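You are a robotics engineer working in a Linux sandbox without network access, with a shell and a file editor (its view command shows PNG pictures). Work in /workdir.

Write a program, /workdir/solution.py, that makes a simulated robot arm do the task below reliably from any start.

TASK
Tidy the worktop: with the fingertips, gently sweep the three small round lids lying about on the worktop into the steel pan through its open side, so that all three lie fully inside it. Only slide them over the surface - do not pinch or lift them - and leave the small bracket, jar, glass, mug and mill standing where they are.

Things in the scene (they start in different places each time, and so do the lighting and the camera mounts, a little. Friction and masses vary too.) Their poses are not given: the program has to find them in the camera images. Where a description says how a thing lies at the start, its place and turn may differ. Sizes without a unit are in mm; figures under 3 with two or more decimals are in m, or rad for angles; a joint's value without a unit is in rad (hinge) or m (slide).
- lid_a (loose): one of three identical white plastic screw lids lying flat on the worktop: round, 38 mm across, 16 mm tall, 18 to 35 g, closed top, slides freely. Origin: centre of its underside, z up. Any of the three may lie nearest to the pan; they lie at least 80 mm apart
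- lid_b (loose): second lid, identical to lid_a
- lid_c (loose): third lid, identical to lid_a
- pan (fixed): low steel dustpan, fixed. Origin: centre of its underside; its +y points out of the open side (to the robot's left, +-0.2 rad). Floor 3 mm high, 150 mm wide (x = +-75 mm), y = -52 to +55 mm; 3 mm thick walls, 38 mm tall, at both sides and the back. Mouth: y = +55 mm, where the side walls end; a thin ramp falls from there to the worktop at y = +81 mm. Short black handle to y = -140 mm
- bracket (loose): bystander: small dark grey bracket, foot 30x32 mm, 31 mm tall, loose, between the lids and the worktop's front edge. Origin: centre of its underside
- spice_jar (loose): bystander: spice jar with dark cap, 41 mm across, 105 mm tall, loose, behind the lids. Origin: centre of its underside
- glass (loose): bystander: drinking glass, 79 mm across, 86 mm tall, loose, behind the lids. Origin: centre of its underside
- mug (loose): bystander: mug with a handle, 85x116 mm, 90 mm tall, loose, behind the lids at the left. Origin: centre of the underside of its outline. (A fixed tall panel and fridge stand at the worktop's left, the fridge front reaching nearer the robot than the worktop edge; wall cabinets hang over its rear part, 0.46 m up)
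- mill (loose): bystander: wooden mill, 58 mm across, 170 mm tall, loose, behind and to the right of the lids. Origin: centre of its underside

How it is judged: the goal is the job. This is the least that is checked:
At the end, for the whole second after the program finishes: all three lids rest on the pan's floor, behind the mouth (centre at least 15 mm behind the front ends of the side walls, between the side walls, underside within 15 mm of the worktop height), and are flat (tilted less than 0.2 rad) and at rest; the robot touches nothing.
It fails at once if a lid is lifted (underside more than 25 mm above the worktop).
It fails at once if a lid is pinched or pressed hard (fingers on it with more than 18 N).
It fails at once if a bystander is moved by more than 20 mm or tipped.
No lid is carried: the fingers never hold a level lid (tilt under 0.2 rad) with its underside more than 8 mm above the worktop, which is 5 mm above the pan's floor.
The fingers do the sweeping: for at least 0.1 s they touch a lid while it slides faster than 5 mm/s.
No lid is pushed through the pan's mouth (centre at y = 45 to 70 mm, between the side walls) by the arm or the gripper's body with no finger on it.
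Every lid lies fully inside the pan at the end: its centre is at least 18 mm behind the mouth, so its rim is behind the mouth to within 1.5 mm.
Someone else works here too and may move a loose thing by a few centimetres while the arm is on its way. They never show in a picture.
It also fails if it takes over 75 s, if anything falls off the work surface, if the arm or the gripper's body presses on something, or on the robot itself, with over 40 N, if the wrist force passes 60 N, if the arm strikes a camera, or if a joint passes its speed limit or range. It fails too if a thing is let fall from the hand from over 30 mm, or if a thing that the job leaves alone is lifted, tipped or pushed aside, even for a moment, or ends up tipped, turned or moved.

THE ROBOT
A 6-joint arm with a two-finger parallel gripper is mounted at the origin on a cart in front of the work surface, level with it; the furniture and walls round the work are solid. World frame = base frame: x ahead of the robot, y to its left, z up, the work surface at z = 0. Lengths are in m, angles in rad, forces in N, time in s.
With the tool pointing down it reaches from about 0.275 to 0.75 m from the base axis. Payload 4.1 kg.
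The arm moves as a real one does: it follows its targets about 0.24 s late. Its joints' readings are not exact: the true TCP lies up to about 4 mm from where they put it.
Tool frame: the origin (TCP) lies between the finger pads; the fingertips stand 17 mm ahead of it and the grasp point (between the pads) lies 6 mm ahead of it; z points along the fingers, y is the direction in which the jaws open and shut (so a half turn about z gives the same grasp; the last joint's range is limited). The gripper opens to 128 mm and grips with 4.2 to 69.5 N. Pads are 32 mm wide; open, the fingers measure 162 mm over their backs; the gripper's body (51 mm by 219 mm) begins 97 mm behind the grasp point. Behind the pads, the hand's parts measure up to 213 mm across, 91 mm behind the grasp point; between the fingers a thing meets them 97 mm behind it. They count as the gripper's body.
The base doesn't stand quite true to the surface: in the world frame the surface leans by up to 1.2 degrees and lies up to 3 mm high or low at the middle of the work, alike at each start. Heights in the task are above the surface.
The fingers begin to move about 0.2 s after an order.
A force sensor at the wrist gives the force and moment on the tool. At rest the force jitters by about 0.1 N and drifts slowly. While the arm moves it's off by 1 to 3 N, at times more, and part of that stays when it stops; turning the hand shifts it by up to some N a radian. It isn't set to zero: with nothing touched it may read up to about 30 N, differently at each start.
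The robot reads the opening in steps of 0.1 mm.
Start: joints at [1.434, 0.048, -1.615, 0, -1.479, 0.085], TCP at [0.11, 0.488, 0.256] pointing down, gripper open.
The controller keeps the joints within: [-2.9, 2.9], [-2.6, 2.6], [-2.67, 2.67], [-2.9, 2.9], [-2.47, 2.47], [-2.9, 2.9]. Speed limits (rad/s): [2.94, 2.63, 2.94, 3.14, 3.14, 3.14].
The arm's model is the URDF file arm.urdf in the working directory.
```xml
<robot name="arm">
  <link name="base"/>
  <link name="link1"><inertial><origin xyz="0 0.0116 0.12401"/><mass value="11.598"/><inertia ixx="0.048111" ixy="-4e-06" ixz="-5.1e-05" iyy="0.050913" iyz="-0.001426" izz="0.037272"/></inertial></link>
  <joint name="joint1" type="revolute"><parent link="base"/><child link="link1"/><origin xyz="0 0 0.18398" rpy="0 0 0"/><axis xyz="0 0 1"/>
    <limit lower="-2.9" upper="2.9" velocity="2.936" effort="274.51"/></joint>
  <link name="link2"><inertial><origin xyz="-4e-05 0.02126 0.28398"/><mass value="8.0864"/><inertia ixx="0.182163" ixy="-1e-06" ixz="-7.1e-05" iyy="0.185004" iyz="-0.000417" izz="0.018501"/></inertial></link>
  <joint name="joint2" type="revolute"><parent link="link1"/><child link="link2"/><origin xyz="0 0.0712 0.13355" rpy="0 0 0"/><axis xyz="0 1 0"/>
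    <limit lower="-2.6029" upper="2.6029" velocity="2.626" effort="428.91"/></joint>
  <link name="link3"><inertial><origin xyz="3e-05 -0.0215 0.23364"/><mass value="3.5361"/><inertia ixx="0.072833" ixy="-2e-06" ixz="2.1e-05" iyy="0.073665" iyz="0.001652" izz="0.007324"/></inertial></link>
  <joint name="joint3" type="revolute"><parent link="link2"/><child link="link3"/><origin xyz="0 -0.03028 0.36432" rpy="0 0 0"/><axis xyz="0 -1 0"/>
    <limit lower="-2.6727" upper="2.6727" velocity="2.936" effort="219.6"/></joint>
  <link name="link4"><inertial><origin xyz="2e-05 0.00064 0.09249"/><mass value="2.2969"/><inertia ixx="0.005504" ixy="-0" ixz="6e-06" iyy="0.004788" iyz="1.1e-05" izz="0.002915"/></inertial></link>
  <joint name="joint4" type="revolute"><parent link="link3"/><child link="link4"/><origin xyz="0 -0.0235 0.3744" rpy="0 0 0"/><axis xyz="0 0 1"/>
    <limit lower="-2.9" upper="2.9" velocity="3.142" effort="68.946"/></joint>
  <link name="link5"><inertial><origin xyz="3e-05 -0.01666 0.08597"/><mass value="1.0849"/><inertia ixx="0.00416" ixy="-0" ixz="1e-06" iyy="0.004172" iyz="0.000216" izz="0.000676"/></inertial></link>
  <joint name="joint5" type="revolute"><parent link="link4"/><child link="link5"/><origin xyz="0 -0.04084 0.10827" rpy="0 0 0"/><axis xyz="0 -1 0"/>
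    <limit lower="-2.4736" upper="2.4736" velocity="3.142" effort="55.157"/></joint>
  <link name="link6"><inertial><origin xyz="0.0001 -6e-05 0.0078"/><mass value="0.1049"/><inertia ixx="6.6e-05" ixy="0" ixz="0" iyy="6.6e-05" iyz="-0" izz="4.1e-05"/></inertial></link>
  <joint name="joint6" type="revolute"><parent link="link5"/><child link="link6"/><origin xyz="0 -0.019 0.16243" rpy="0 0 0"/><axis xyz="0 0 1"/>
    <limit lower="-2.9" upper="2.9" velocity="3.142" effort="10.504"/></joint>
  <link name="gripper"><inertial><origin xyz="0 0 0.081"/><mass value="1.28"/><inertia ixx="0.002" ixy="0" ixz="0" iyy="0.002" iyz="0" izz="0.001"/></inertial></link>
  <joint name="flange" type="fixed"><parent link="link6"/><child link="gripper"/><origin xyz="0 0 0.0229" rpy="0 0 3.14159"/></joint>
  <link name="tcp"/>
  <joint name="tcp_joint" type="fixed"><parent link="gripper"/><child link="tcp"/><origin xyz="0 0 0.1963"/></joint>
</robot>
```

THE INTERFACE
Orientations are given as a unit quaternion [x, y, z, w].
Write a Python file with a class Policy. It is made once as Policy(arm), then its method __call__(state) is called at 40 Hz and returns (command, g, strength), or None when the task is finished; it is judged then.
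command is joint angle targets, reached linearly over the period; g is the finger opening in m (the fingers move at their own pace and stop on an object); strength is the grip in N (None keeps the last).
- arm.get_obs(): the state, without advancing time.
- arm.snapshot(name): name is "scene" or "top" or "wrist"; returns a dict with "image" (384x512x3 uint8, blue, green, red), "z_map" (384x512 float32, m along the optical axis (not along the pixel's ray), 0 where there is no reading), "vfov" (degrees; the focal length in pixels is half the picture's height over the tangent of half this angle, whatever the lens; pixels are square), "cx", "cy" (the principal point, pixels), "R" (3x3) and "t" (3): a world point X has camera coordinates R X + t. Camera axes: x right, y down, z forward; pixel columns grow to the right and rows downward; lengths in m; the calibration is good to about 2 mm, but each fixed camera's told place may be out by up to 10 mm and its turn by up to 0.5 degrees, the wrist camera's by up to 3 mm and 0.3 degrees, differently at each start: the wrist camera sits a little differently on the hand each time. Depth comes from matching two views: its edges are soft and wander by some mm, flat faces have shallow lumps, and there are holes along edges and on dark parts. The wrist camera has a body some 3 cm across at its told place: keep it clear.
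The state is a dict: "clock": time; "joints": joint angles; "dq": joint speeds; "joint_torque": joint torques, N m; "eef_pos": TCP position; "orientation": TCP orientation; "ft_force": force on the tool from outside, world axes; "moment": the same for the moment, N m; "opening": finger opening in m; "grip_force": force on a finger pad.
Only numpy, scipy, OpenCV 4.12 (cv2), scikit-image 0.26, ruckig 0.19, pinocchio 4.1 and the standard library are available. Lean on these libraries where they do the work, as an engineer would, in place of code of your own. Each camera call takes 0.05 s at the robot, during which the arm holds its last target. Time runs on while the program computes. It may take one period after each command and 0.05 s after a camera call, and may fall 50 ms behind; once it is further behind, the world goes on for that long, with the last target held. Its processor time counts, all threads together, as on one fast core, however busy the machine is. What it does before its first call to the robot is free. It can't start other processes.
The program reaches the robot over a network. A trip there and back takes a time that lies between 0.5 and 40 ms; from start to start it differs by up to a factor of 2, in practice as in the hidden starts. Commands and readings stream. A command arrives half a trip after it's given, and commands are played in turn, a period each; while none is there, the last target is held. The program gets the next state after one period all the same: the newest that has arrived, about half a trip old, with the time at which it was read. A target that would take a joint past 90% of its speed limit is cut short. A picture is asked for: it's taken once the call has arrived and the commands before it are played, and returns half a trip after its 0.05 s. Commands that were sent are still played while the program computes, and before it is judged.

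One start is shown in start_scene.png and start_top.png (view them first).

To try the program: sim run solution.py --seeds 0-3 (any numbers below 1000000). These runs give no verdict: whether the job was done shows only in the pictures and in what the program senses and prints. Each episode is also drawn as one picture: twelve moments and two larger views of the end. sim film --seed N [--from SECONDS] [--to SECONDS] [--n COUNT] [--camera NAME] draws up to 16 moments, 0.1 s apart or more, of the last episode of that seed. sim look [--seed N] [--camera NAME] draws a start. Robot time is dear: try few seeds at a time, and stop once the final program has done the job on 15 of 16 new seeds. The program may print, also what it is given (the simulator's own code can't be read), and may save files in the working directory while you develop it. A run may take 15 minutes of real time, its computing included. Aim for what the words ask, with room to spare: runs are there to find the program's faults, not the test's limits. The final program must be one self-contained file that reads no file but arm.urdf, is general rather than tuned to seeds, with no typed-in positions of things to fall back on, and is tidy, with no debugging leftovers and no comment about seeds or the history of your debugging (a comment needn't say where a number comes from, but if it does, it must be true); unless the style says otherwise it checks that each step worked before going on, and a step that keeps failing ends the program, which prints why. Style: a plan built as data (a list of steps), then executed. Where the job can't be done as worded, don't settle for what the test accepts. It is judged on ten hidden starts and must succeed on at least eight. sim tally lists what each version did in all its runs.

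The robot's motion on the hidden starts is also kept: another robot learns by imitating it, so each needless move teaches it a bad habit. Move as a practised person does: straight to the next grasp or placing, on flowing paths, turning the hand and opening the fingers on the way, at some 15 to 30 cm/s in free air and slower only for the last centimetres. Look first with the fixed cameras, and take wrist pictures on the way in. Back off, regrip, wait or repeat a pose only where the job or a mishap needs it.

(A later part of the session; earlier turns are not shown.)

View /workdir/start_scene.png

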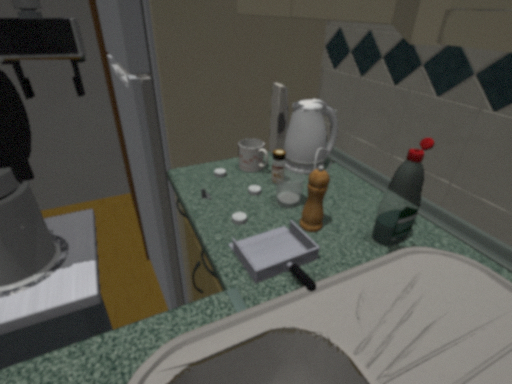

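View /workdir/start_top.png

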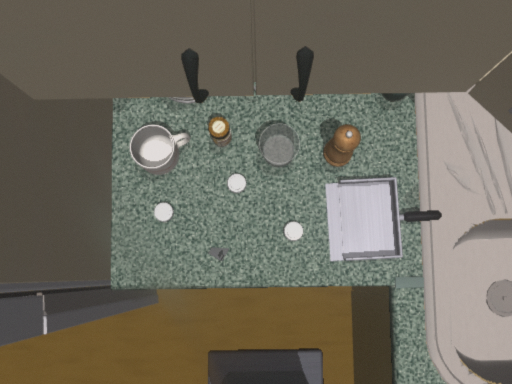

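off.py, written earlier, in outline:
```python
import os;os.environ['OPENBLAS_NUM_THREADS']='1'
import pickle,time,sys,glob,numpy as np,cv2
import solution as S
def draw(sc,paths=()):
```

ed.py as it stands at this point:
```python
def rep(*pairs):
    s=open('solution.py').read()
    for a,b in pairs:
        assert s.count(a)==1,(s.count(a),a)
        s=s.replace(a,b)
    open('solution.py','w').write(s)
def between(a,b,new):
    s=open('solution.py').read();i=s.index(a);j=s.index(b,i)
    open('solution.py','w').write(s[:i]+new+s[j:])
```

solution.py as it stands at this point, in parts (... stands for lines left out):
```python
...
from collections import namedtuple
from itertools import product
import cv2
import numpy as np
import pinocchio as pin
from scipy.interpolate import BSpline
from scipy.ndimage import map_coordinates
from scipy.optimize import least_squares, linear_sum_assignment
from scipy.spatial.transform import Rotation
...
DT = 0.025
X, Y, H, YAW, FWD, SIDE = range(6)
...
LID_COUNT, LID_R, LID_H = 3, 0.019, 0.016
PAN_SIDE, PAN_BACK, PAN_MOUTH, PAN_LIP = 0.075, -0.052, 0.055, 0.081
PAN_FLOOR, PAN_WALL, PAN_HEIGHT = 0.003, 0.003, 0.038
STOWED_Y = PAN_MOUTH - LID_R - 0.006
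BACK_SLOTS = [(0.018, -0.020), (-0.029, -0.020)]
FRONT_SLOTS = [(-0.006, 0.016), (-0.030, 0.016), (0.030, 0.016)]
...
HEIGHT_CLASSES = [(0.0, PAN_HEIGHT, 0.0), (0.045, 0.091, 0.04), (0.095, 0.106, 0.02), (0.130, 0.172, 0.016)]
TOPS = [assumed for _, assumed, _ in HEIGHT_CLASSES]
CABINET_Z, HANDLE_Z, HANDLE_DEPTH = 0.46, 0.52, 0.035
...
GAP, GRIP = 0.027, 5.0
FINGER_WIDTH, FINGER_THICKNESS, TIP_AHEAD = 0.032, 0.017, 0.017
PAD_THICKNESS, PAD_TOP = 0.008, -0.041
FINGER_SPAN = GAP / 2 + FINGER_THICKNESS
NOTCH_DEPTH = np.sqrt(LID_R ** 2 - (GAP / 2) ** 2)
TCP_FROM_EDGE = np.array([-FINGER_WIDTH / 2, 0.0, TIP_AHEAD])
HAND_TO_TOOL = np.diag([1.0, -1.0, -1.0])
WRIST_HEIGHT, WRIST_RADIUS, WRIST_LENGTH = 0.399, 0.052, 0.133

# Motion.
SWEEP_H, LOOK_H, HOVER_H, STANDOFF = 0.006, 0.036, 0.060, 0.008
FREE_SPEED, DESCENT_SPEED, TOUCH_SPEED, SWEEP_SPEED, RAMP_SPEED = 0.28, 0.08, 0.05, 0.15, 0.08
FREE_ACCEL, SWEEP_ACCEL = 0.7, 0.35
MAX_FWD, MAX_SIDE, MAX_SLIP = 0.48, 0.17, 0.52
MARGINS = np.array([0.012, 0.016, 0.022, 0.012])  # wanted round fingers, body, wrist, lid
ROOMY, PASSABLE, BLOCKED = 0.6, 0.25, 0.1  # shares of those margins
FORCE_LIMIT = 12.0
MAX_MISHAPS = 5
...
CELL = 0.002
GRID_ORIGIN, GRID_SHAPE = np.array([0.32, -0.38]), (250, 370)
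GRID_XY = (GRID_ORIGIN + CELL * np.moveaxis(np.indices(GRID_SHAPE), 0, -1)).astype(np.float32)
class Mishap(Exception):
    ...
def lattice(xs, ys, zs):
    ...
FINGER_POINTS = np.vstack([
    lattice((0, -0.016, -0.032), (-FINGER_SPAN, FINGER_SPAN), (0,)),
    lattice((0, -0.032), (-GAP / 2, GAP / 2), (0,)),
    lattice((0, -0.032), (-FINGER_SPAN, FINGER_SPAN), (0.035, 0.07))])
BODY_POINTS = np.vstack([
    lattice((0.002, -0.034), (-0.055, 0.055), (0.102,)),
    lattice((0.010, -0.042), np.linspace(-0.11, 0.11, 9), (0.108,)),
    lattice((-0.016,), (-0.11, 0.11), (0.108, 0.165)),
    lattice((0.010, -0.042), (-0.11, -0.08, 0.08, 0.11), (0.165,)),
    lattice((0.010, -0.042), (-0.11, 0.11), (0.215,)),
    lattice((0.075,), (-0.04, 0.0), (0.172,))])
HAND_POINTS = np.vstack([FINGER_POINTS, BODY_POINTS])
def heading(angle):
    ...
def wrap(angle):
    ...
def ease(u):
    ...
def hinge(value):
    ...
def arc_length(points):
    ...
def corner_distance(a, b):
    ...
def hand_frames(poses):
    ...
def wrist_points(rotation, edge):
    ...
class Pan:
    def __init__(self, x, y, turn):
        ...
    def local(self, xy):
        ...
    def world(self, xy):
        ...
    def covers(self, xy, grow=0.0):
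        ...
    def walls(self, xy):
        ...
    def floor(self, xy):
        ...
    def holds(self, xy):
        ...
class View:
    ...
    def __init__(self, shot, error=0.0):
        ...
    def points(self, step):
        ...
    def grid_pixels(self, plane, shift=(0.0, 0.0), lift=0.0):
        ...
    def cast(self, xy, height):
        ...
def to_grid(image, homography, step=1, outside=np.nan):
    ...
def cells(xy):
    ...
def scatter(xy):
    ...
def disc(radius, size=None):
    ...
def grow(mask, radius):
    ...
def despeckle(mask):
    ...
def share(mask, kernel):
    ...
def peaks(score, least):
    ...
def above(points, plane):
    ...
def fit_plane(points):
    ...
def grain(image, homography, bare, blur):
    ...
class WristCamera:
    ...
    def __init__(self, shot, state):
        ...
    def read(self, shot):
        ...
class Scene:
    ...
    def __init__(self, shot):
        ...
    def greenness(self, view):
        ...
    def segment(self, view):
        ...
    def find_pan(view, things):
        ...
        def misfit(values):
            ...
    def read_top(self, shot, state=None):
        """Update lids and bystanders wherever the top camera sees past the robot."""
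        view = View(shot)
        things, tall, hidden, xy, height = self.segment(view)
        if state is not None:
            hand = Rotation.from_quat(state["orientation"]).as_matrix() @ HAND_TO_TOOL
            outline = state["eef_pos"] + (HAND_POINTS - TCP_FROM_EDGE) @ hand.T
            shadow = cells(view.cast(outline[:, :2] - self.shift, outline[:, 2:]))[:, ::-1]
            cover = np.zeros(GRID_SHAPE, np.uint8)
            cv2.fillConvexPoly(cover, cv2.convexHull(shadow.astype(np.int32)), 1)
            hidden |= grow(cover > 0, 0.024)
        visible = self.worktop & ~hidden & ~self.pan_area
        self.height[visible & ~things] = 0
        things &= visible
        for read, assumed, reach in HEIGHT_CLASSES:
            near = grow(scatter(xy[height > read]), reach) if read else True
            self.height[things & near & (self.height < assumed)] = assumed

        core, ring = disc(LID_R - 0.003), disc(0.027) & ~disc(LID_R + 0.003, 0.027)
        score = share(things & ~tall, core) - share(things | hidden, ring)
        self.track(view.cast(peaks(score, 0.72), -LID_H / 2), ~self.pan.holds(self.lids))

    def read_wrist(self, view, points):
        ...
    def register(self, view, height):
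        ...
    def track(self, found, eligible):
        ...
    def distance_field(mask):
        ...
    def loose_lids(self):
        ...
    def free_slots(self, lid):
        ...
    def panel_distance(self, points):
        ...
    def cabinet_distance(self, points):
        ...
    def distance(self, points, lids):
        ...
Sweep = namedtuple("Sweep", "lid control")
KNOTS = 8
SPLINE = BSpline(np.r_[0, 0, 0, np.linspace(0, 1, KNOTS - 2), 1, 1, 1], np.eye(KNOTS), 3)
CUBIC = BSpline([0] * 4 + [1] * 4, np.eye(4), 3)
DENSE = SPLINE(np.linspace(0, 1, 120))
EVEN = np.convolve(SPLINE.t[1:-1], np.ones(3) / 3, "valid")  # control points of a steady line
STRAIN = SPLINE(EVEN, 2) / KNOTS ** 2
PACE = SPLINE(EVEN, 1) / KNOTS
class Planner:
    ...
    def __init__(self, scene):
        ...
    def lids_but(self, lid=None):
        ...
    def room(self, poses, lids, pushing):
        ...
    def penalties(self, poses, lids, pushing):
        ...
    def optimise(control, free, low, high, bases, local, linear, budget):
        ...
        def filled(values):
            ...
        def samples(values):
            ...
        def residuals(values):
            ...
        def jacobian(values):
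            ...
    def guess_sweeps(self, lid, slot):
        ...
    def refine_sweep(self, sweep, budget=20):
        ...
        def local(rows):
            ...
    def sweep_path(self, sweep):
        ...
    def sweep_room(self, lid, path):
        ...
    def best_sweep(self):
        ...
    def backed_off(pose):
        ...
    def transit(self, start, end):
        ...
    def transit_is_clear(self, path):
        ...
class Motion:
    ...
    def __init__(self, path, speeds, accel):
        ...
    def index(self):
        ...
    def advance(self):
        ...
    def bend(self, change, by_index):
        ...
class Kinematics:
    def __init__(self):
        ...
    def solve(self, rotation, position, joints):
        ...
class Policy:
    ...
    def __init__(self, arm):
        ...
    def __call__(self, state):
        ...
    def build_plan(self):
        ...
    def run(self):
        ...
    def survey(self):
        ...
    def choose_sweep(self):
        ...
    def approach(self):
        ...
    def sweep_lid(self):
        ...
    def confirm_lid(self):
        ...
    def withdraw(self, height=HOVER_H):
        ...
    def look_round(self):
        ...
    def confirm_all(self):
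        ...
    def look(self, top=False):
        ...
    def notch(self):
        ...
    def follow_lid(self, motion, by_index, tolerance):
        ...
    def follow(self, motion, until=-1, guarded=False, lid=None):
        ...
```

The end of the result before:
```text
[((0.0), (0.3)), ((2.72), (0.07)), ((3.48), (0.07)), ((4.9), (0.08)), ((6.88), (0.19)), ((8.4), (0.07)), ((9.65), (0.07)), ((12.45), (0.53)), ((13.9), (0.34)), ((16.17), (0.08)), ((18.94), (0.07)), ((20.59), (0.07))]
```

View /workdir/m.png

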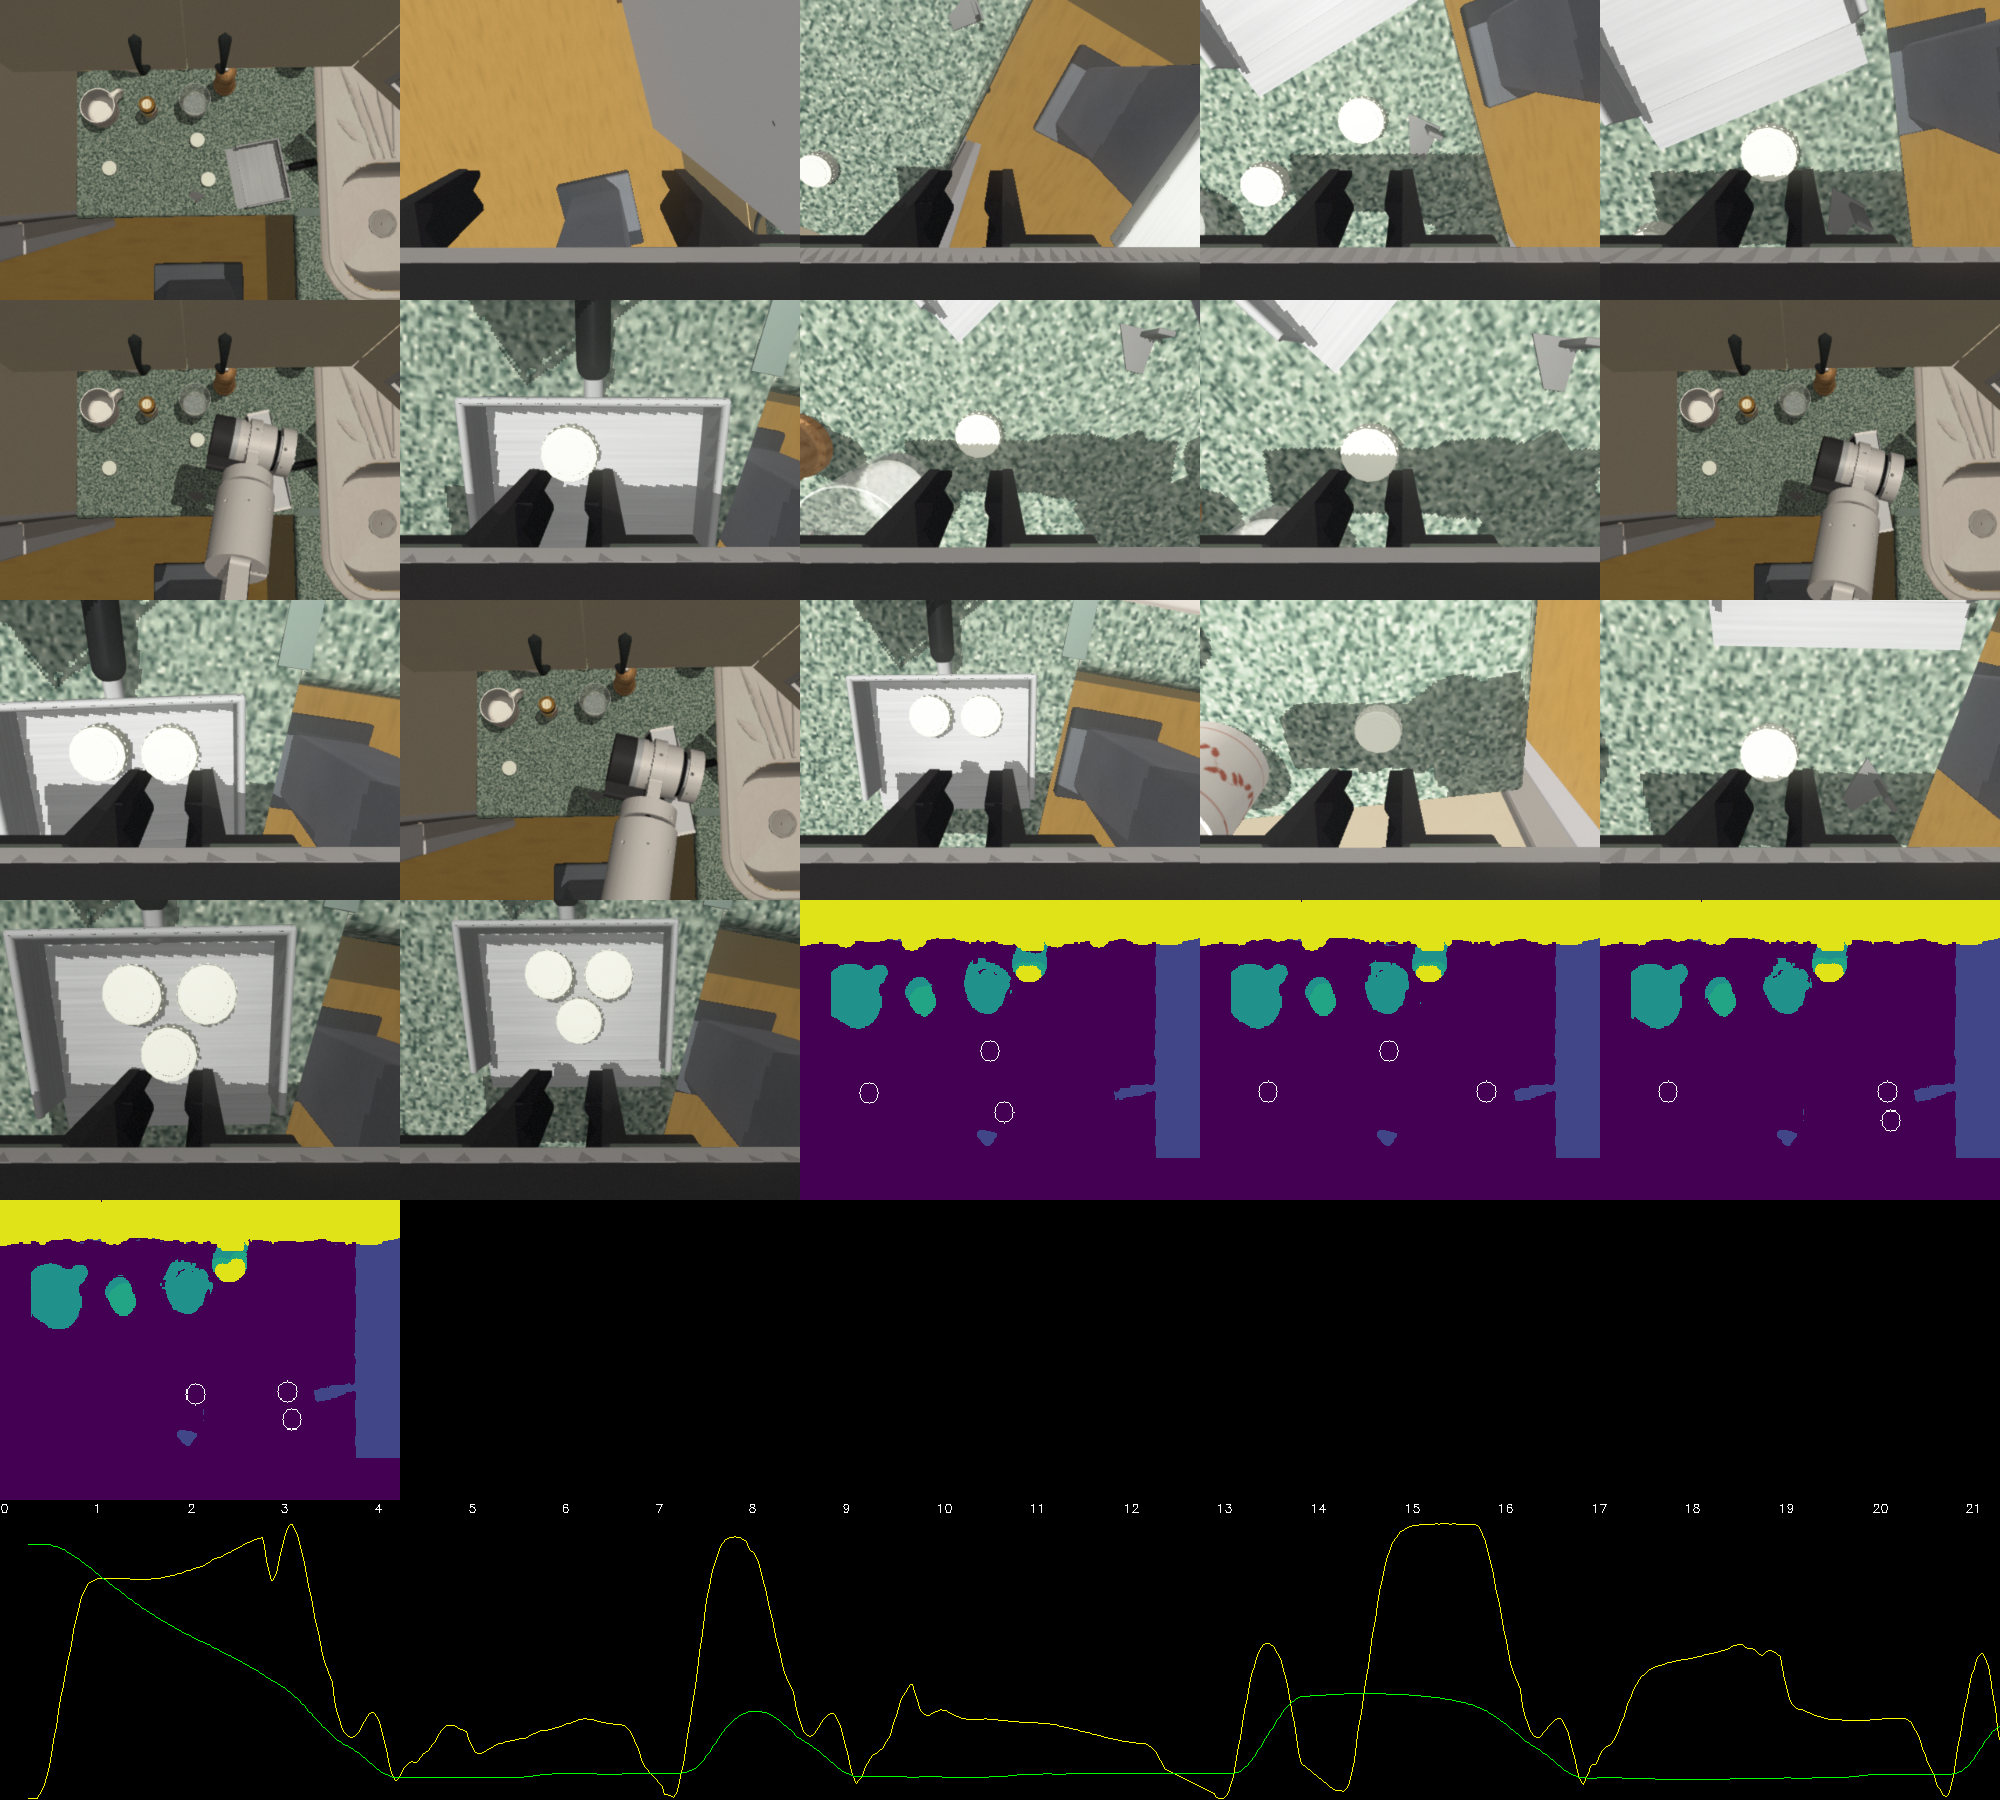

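```bash
cd /workdir; cat > v8.py <<'E'
from off import *
ims=[]
for f,ks in(('runs/0.0115.pkl',(3,6)),('runs/0.0094.pkl',(6,7))):
  log,pics,ev=pickle.load(open(f,'rb'))
  for k in ks:
    h,l=ev[k];im=cv2.applyColorMap((h/.18*255).astype('u1'),cv2.COLORMAP_VIRIDIS)
    ims.append(cv2.resize(im[::-1,::-1],None,fx=2.5,fy=2.5,interpolation=0))
cv2.imwrite('m.png',np.vstack([np.hstack(ims[:2]),np.hstack(ims[2:])]))
E
python3 v8.py
```

View /workdir/m.png

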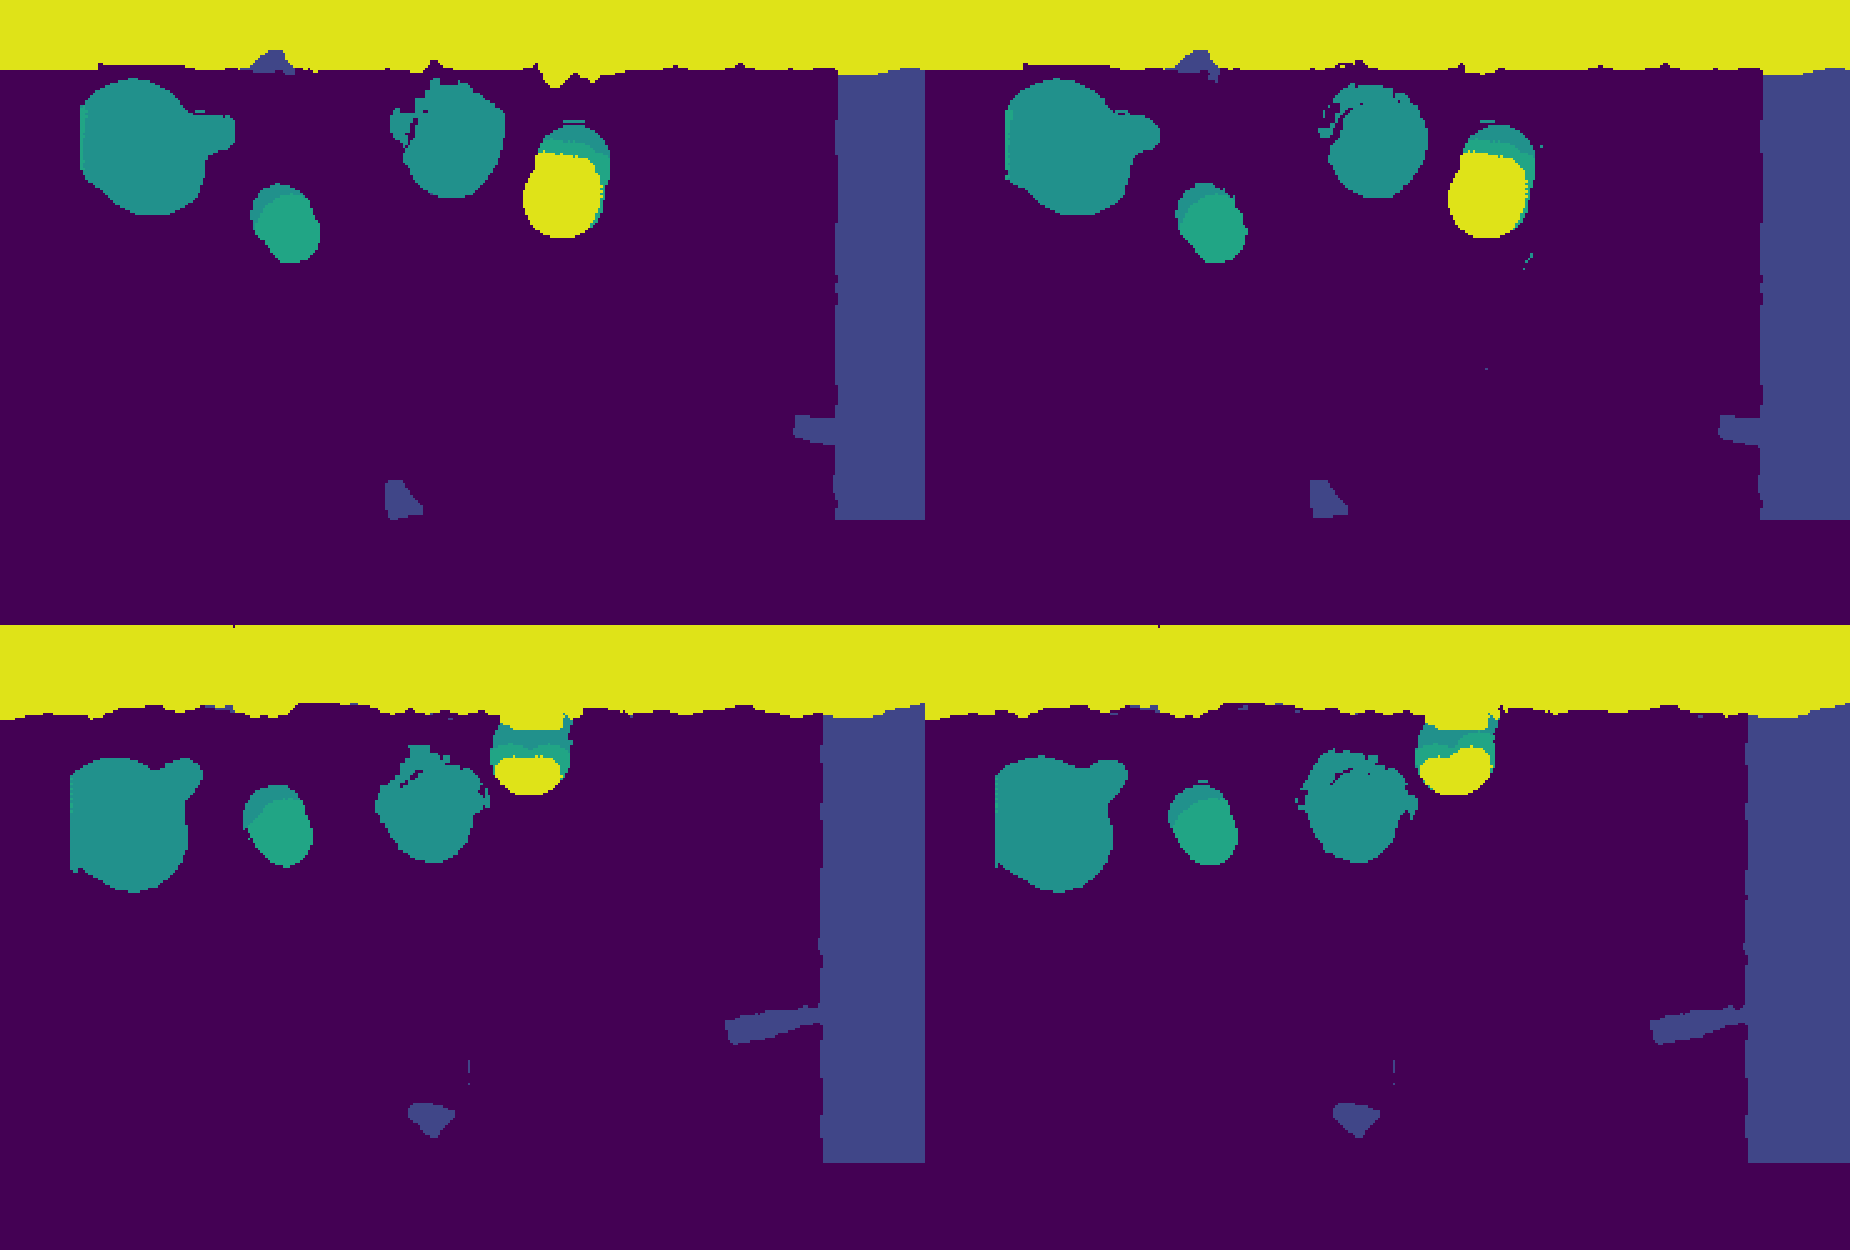

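```bash
cd /workdir; python3 - <<'E'
from ed import *
rep(("hidden |= grow(cover > 0, 0.024)","hidden = grow(hidden, 0.008) | grow(cover > 0, 0.024)"),
("        things &= visible\n","        things = despeckle(things & visible)\n"),
("0.28, 0.08, 0.05, 0.15, 0.08","0.28, 0.08, 0.05, 0.16, 0.10"))
E
cat solution.py dbg.txt > dev.py; sim run dev.py --seeds 2-7 | cut -c1-190
```

```text
seed 2: ran (20.86 s, 0.99 s of it while the program computed)
  peaks (forces smoothed over 0.04 s; joint_speed as a share of its limit): {'wrist_N': 1.07, 'joint_speed': 0.24}; upsets: ['lid_a was moved 19 mm at 2.9 s']
  printed:
      lid 2 [ 0.479 -0.049  0.006 -0.79   0.001  0.   ] room 0.97
    2.85 look h=0.100  seen [0, 2] d [-0.2, -1.4, 0.0, 0.0, 0.1, 4.4] shift [-9.8 -4.5] pl [  2.3 -17.5  -2.7] map+- 0 0
    3.58 look h=0.035  seen [1, 2] d [0.0, 0.0, 16.0, -9.4, 0.2, -3.6] shift [-9.8 -2.4] pl [  0.5 -14.8  -2.5] map+- 0 0
    4.91 look h=0.006  seen [2] d [0.0, 0.0, 0.0, 0.0, -1.0, -0.6] shift [-9.4 -1.9] pl [  0.3 -14.1  -2.4] map+- 0 0
    6.82 look h=0.009 top seen [2] d [0.4, 1.7, 0.6, 0.4, -3.0, -8.8] shift [-8.6 -0.7] pl [  0.1 -12.6  -2.3] map+- 176 167
      lid 1 [ 0.524  0.007  0.006 -1.39   0.002  0.001] room 0.95
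    8.52 look h=0.036  seen [1] d [0.0, 0.0, -0.1, -0.9, 0.0, 0.0] shift [-10.4  -1.5] pl [  0.5 -12.6  -2.2] map+- 0 0
    10.09 look h=0.006  seen [1] d [0.0, 0.0, -1.4, 0.1, 0.0, 0.0] shift [-9.6 -1.8] pl [  0.1 -12.7  -2. ] map+- 0 0
    11.95 look h=0.009 top seen [1, 2] d [-0.1, -0.1, -1.8, -7.8, 0.8, -0.6] shift [-8.8 -0.4] pl [ -0.5 -11.5  -1.7] map+- 125 123
      lid 0 [ 0.456  0.195  0.006 -1.276  0.178 -0.001] room 1.00
    14.31 look h=0.036  seen [0] d [1.0, -2.3, 0.0, 0.0, 0.0, 0.0] shift [-11.4  -2.6] pl [ -0.4 -13.3  -2. ] map+- 0 0
    17.25 look h=0.006  seen [0] d [-2.4, -1.0, 0.0, 0.0, 0.0, 0.0] shift [-9.6 -1.8] pl [ -0.1 -13.4  -2.1] map+- 0 0
    18.63 look h=0.008  seen [0, 1, 2] d [-1.1, -5.2, -0.2, -0.2, -0.3, 0.8] shift [-9.  -0.8] pl [ -0.1 -12.8  -2.2] map+- 0 0
    19.43 look h=0.060  seen [0, 1, 2] d [-0.0, -2.8, 0.5, 0.0, -0.0, -0.1] shift [-9.4 -0.8] pl [ -0.3 -12.9  -2. ] map+- 0 0
    All three lids lie in the pan.
    runs/0.0170.pkl pan-local [-0.007  0.017  0.017 -0.02  -0.03  -0.019] maxgrip 0.2241185567471582
seed 3: ran (21.92 s, 1.08 s of it while the program computed)
  peaks (forces smoothed over 0.04 s; joint_speed as a share of its limit): {'wrist_N': 1.05, 'joint_speed': 0.33}; upsets: ['lid_a was moved 25 mm at 2.0 s']
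  printed:
      lid 2 [ 0.535 -0.046  0.006 -1.815  0.002  0.002] room 0.97
    2.83 look h=0.104  seen [0] d [-13.4, 20.0, 0.0, 0.0, 0.0, 0.0] shift [-1.3  8.5] pl [  4.6 -13.3  -4.6] map+- 0 0
    3.78 look h=0.036  seen [2] d [0.0, 0.0, 0.0, 0.0, -0.5, -0.1] shift [-1.5  8.6] pl [  5.1 -13.2  -4.8] map+- 115 0
    5.22 look h=0.006  seen [2] d [0.0, 0.0, 0.0, 0.0, -0.0, 0.7] shift [-1.5  8.6] pl [  4.5 -12.7  -4.5] map+- 2 0
    6.98 look h=0.008 top seen [2] d [0.5, 1.6, -0.1, -0.1, -0.4, -6.8] shift [-0.8  8.7] pl [  4.2 -11.2  -4.3] map+- 247 287
      lid 1 [ 0.587  0.037  0.005 -2.064  0.095  0.051] room 1.08
    8.89 look h=0.037  seen [1] d [0.0, 0.0, -1.0, -1.1, 0.0, 0.0] shift [-1.7  9. ] pl [  4.7 -12.6  -4.8] map+- 172 0
    10.89 look h=0.006  seen [1] d [0.0, 0.0, -0.1, 0.8, 0.0, 0.0] shift [-1.7  8.8] pl [  4.4 -13.2  -4.5] map+- 0 0
    12.64 look h=0.009 top seen [1, 2] d [-0.0, 0.1, -0.2, -7.6, 1.2, -0.7] shift [-1.4  8.7] pl [  4.6 -11.9  -4.6] map+- 141 261
      lid 0 [ 0.443  0.221  0.006 -1.361  0.27   0.   ] room 0.94
    15.14 look h=0.037  seen [0] d [-0.4, -2.2, 0.0, 0.0, 0.0, 0.0] shift [-1.7  8.9] pl [  4.5 -13.2  -4.6] map+- 0 0
    18.24 look h=0.006  seen [0] d [-0.5, 0.2, 0.0, 0.0, 0.0, 0.0] shift [-1.4  8.7] pl [  4.3 -13.2  -4.5] map+- 0 0
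    19.58 look h=0.009  seen [0, 1, 2] d [0.3, -4.4, 0.7, -0.6, 0.2, -0.2] shift [-1.6  8.7] pl [  4.4 -12.6  -4.6] map+- 0 0
    20.43 look h=0.060  seen [0, 1, 2] d [-0.7, -3.5, -0.8, 0.1, -0.7, 0.4] shift [-0.9  8.7] pl [  4.  -12.   -4.4] map+- 0 0
    All three lids lie in the pan.
    runs/0.0022.pkl pan-local [-0.007  0.018 -0.03  -0.018  0.017 -0.018] maxgrip 0.226680768382721
seed 4: ran (22.41 s, 1.27 s of it while the program computed)
  peaks (forces smoothed over 0.04 s; joint_speed as a share of its limit): {'wrist_N': 1.05, 'joint_speed': 0.37}
  printed:
      lid 1 [ 0.567 -0.025  0.004 -2.051  0.005  0.169] room 0.96
    2.80 look h=0.130  seen [0] d [-2.1, -1.1, 0.0, 0.0, 0.0, 0.0] shift [ 3.4 -3.7] pl [  3.6 -14.2  -3.5] map+- 0 0
    3.95 look h=0.036  seen [1] d [0.0, 0.0, -1.5, 0.2, 0.0, 0.0] shift [ 6.1 -2.4] pl [  3.6 -13.6  -3.8] map+- 105 0
    5.68 look h=0.004  seen [1] d [0.0, 0.0, -1.6, 0.7, 0.0, 0.0] shift [ 6.6 -2.3] pl [  4.3 -11.3  -4.3] map+- 1 0
    7.58 look h=0.009 top seen [1] d [2.0, 1.1, -2.4, -6.3, 0.1, 0.1] shift [ 8.6 -1.7] pl [  3.1 -11.1  -3.7] map+- 204 204
      lid 2 [ 0.58   0.096  0.006 -2.22   0.121  0.036] room 0.94
    9.66 look h=0.036  seen [0, 2] d [-1.5, -2.6, 0.0, 0.0, -1.4, -0.7] shift [ 4.8 -2. ] pl [  4.6 -11.7  -4.4] map+- 104 0
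    12.01 look h=0.006  seen [2] d [0.0, 0.0, 0.0, 0.0, -2.4, 1.3] shift [ 6.6 -2.4] pl [  4.3 -11.4  -4.3] map+- 0 0
    13.75 look h=0.009 top seen [1, 2] d [1.6, 2.6, -0.3, -0.0, -3.5, -5.7] shift [ 8.5 -3. ] pl [  4.6 -11.2  -4.4] map+- 122 251
      lid 0 [ 0.549  0.162  0.006 -1.828  0.087  0.001] room 0.95
    16.09 look h=0.037  seen [0] d [-0.8, -1.0, 0.0, 0.0, 0.0, 0.0] shift [ 4.4 -2.5] pl [  5.  -12.1  -4.5] map+- 23 0
    18.78 look h=0.005  seen [0] d [-3.4, 0.0, 0.0, 0.0, 0.0, 0.0] shift [ 6.5 -2.3] pl [  4.  -10.7  -4.2] map+- 0 0
    20.18 look h=0.008  seen [0, 1, 2] d [-2.0, -4.3, 0.6, -0.5, 0.9, -1.4] shift [ 7.9 -2.2] pl [  3.8 -10.5  -4.1] map+- 0 0
    20.98 look h=0.060  seen [0, 1, 2] d [0.3, -4.1, -0.1, -0.4, 0.2, -0.9] shift [ 7.8 -1.3] pl [  3.4 -10.9  -3.8] map+- 0 0
    All three lids lie in the pan.
    runs/0.0111.pkl pan-local [-0.008  0.017  0.016 -0.019 -0.03  -0.019] maxgrip 0.2592429840206023
seed 5: ran (20.27 s, 1.32 s of it while the program computed)
  peaks (forces smoothed over 0.04 s; joint_speed as a share of its limit): {'wrist_N': 1.05, 'joint_speed': 0.29}
  printed:
      lid 2 [ 0.528 -0.068  0.006 -1.767  0.003  0.   ] room 0.98
    2.82 look h=0.108  seen [1] d [0.0, 0.0, -2.4, -0.5, 0.0, 0.0] shift [-3.1 -1.8] pl [  2.8 -15.5  -2.9] map+- 0 0
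    3.77 look h=0.036  seen [2] d [0.0, 0.0, 0.0, 0.0, -0.8, 0.1] shift [-1.9  1.4] pl [  2.  -14.   -2.8] map+- 107 0
    5.02 look h=0.006  seen [2] d [0.0, 0.0, 0.0, 0.0, -1.2, -0.4] shift [-1.3  1.7] pl [  2.3 -12.7  -3.1] map+- 2 0
    6.56 look h=0.009 top seen [2] d [-0.3, -0.8, 2.4, 0.6, -3.0, -9.3] shift [0.5 3.1] pl [  2.6 -10.9  -3.1] map+- 225 354
      lid 0 [ 0.481  0.026  0.006 -1.252  0.008 -0.001] room 0.93
    8.38 look h=0.037  seen [0] d [0.3, -1.0, 0.0, 0.0, 0.0, 0.0] shift [-2.5  0.7] pl [  1.8 -11.4  -2.6] map+- 22 0
    10.16 look h=0.005  seen [0] d [-1.3, -1.2, 0.0, 0.0, 0.0, 0.0] shift [-1.7  1.8] pl [  1.5 -11.7  -2.7] map+- 0 0
    12.01 look h=0.007 top seen [0, 2] d [-1.3, -10.8, 0.0, 0.2, 1.0, -1.6] shift [-0.   4.1] pl [  1.2 -10.3  -2.4] map+- 241 171
      lid 1 [ 0.56   0.128  0.005 -1.695  0.032  0.075] room 0.93
    14.13 look h=0.038  seen [1] d [0.0, 0.0, -1.4, -1.1, 0.0, 0.0] shift [-3.4  0.3] pl [  2.9 -10.6  -3.2] map+- 31 0
    16.57 look h=0.006  seen [1] d [0.0, 0.0, -2.5, -0.9, 0.0, 0.0] shift [-1.6  1.8] pl [  2.6 -11.   -3.1] map+- 71 0
    17.92 look h=0.008  seen [0, 1, 2] d [0.1, 1.3, -2.7, -5.0, -0.3, 1.6] shift [0.3 2.5] pl [  2.7 -10.9  -3.1] map+- 0 0
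    18.80 look h=0.060  seen [0, 1, 2] d [1.6, -0.7, 2.1, -3.5, 0.5, -0.7] shift [-1.   2.7] pl [  2.4 -11.7  -3. ] map+- 3 0
    All three lids lie in the pan.
    runs/0.0082.pkl pan-local [ 0.016 -0.018 -0.007  0.017 -0.03  -0.02 ] maxgrip 0.12779941025655717
seed 6: ran (20.83 s, 0.57 s of it while the program computed)
  peaks (forces smoothed over 0.04 s; joint_speed as a share of its limit): {'wrist_N': 1.05, 'joint_speed': 0.3}
  printed:
      lid 1 [ 0.601 -0.086  0.004 -1.921  0.009  0.165] room 0.88
    2.70 look h=0.122  seen [2] d [0.0, 0.0, 0.0, 0.0, -1.8, -2.7] shift [-1.   4.4] pl [  3.8 -14.   -3.9] map+- 0 0
    4.00 look h=0.035  seen [0, 1] d [-0.4, -2.0, -1.1, -0.3, 0.0, 0.0] shift [-1.4  4.4] pl [  4.2 -13.8  -4.1] map+- 109 0
    5.28 look h=0.004  seen [1] d [0.0, 0.0, -1.1, 0.7, 0.0, 0.0] shift [-1.4  4.4] pl [  3.9 -13.3  -3.9] map+- 0 0
    6.93 look h=0.008 top seen [1] d [0.3, 2.1, -0.7, -5.4, 1.8, 2.7] shift [-1.4  4.6] pl [  4.2 -11.5  -4. ] map+- 217 179
      lid 0 [ 0.563  0.01   0.006 -1.944  0.005  0.034] room 1.05
    8.53 look h=0.037  seen [0] d [-1.0, -1.2, 0.0, 0.0, 0.0, 0.0] shift [-1.4  4.4] pl [  4.4 -12.   -4. ] map+- 71 0
    10.22 look h=0.006  seen [0] d [-0.2, -0.1, 0.0, 0.0, 0.0, 0.0] shift [-1.5  4.5] pl [  3.7 -12.5  -3.7] map+- 0 0
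    11.95 look h=0.009 top seen [0, 1] d [-0.4, -5.4, 0.1, -1.8, 0.0, 0.0] shift [-1.7  4.8] pl [  4.  -11.6  -3.8] map+- 60 186
      lid 2 [ 0.533  0.228  0.005 -1.625  0.275  0.051] room 0.96
    14.21 look h=0.038  seen [2] d [0.0, 0.0, 0.0, 0.0, -1.0, -2.6] shift [-1.3  4.4] pl [  4.4 -12.9  -4.2] map+- 35 0
    17.23 look h=0.006  seen [2] d [0.0, 0.0, 0.0, 0.0, -0.3, 0.3] shift [-1.4  4.5] pl [  4.1 -13.1  -4. ] map+- 0 0
    18.53 look h=0.009  seen [0, 1, 2] d [0.1, -1.2, 0.2, 0.2, -0.3, -4.8] shift [-1.7  4.9] pl [  4.2 -12.2  -4. ] map+- 0 0
    19.33 look h=0.060  seen [0, 1, 2] d [-0.0, -0.1, -0.3, -0.0, -0.2, -2.1] shift [-1.4  4.7] pl [  3.7 -11.4  -3.7] map+- 0 0
    All three lids lie in the pan.
    runs/-0.0264.pkl pan-local [-0.029 -0.019  0.018 -0.019 -0.006  0.018] maxgrip 0.2019174919416855
seed 7: ran (19.25 s, 0.41 s of it while the program computed)
  peaks (forces smoothed over 0.04 s; joint_speed as a share of its limit): {'wrist_N': 1.05, 'joint_speed': 0.23}
  printed:
      lid 0 [ 0.478 -0.046  0.006 -1.462  0.01   0.   ] room 0.98
    2.72 look h=0.089  seen [2] d [0.0, 0.0, 0.0, 0.0, -1.6, -2.5] shift [-4.6  0.6] pl [  1.  -13.7  -3.8] map+- 0 0
    3.42 look h=0.036  seen [0, 1] d [-0.3, 0.0, -1.7, -1.1, 0.0, 0.0] shift [-5.1  1.5] pl [  1.8 -13.8  -3.9] map+- 0 0
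    4.64 look h=0.006  seen [0] d [-0.5, -0.7, 0.0, 0.0, 0.0, 0.0] shift [-5.2  1.8] pl [  1.5 -14.1  -3.6] map+- 0 0
    6.30 look h=0.009 top seen [0] d [-0.7, -6.1, 1.7, 1.1, 1.6, 2.6] shift [-5.4  2.9] pl [  0.8 -11.2  -3.1] map+- 158 60
      lid 1 [ 0.559 -0.     0.006 -1.82   0.005  0.008] room 0.98
    7.88 look h=0.036  seen [1] d [0.0, 0.0, -0.9, -0.4, 0.0, 0.0] shift [-5.4  1.3] pl [  2.3 -10.8  -3.6] map+- 154 0
    9.38 look h=0.006  seen [1] d [0.0, 0.0, -0.6, 0.2, 0.0, 0.0] shift [-5.4  1.6] pl [  1.8 -11.3  -3.3] map+- 5 0
    11.05 look h=0.009 top seen [0, 1] d [-0.0, -1.6, -0.5, -6.2, -0.1, -0.0] shift [-5.4  2.7] pl [  1.4 -10.7  -3.1] map+- 133 228
      lid 2 [ 0.499  0.163  0.006 -1.491  0.097  0.001] room 1.03
    13.21 look h=0.036  seen [2] d [0.0, 0.0, 0.0, 0.0, -0.3, -1.7] shift [-4.9  0.5] pl [  1.6 -12.4  -3.5] map+- 16 0
    15.71 look h=0.006  seen [2] d [0.0, 0.0, 0.0, 0.0, -0.5, -1.9] shift [-5.2  1.7] pl [  1.2 -13.   -3.2] map+- 0 0
    17.02 look h=0.009  seen [0, 1, 2] d [0.3, -0.7, 0.1, -2.5, -0.1, -5.5] shift [-5.5  2.9] pl [  1.5 -11.6  -3.3] map+- 0 0
    17.82 look h=0.060  seen [0, 1, 2] d [-0.3, 0.6, 0.1, 0.5, -0.3, -2.8] shift [-5.6  2.5] pl [  1.4 -10.6  -3.2] map+- 0 0
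    All three lids lie in the pan.
    runs/-0.0172.pkl pan-local [-0.029 -0.019  0.018 -0.019 -0.006  0.017] maxgrip 0.16332911083197565
seed 2 drawn, picture: /workdir/pics/film_46_2.png
seed 3 drawn, picture: /workdir/pics/film_46_3.png
seed 4 drawn, picture: /workdir/pics/film_46_4.png
seed 5 drawn, picture: /workdir/pics/film_46_5.png
seed 6 drawn, picture: /workdir/pics/film_46_6.png
seed 7 drawn, picture: /workdir/pics/film_46_7.png
6 run
```

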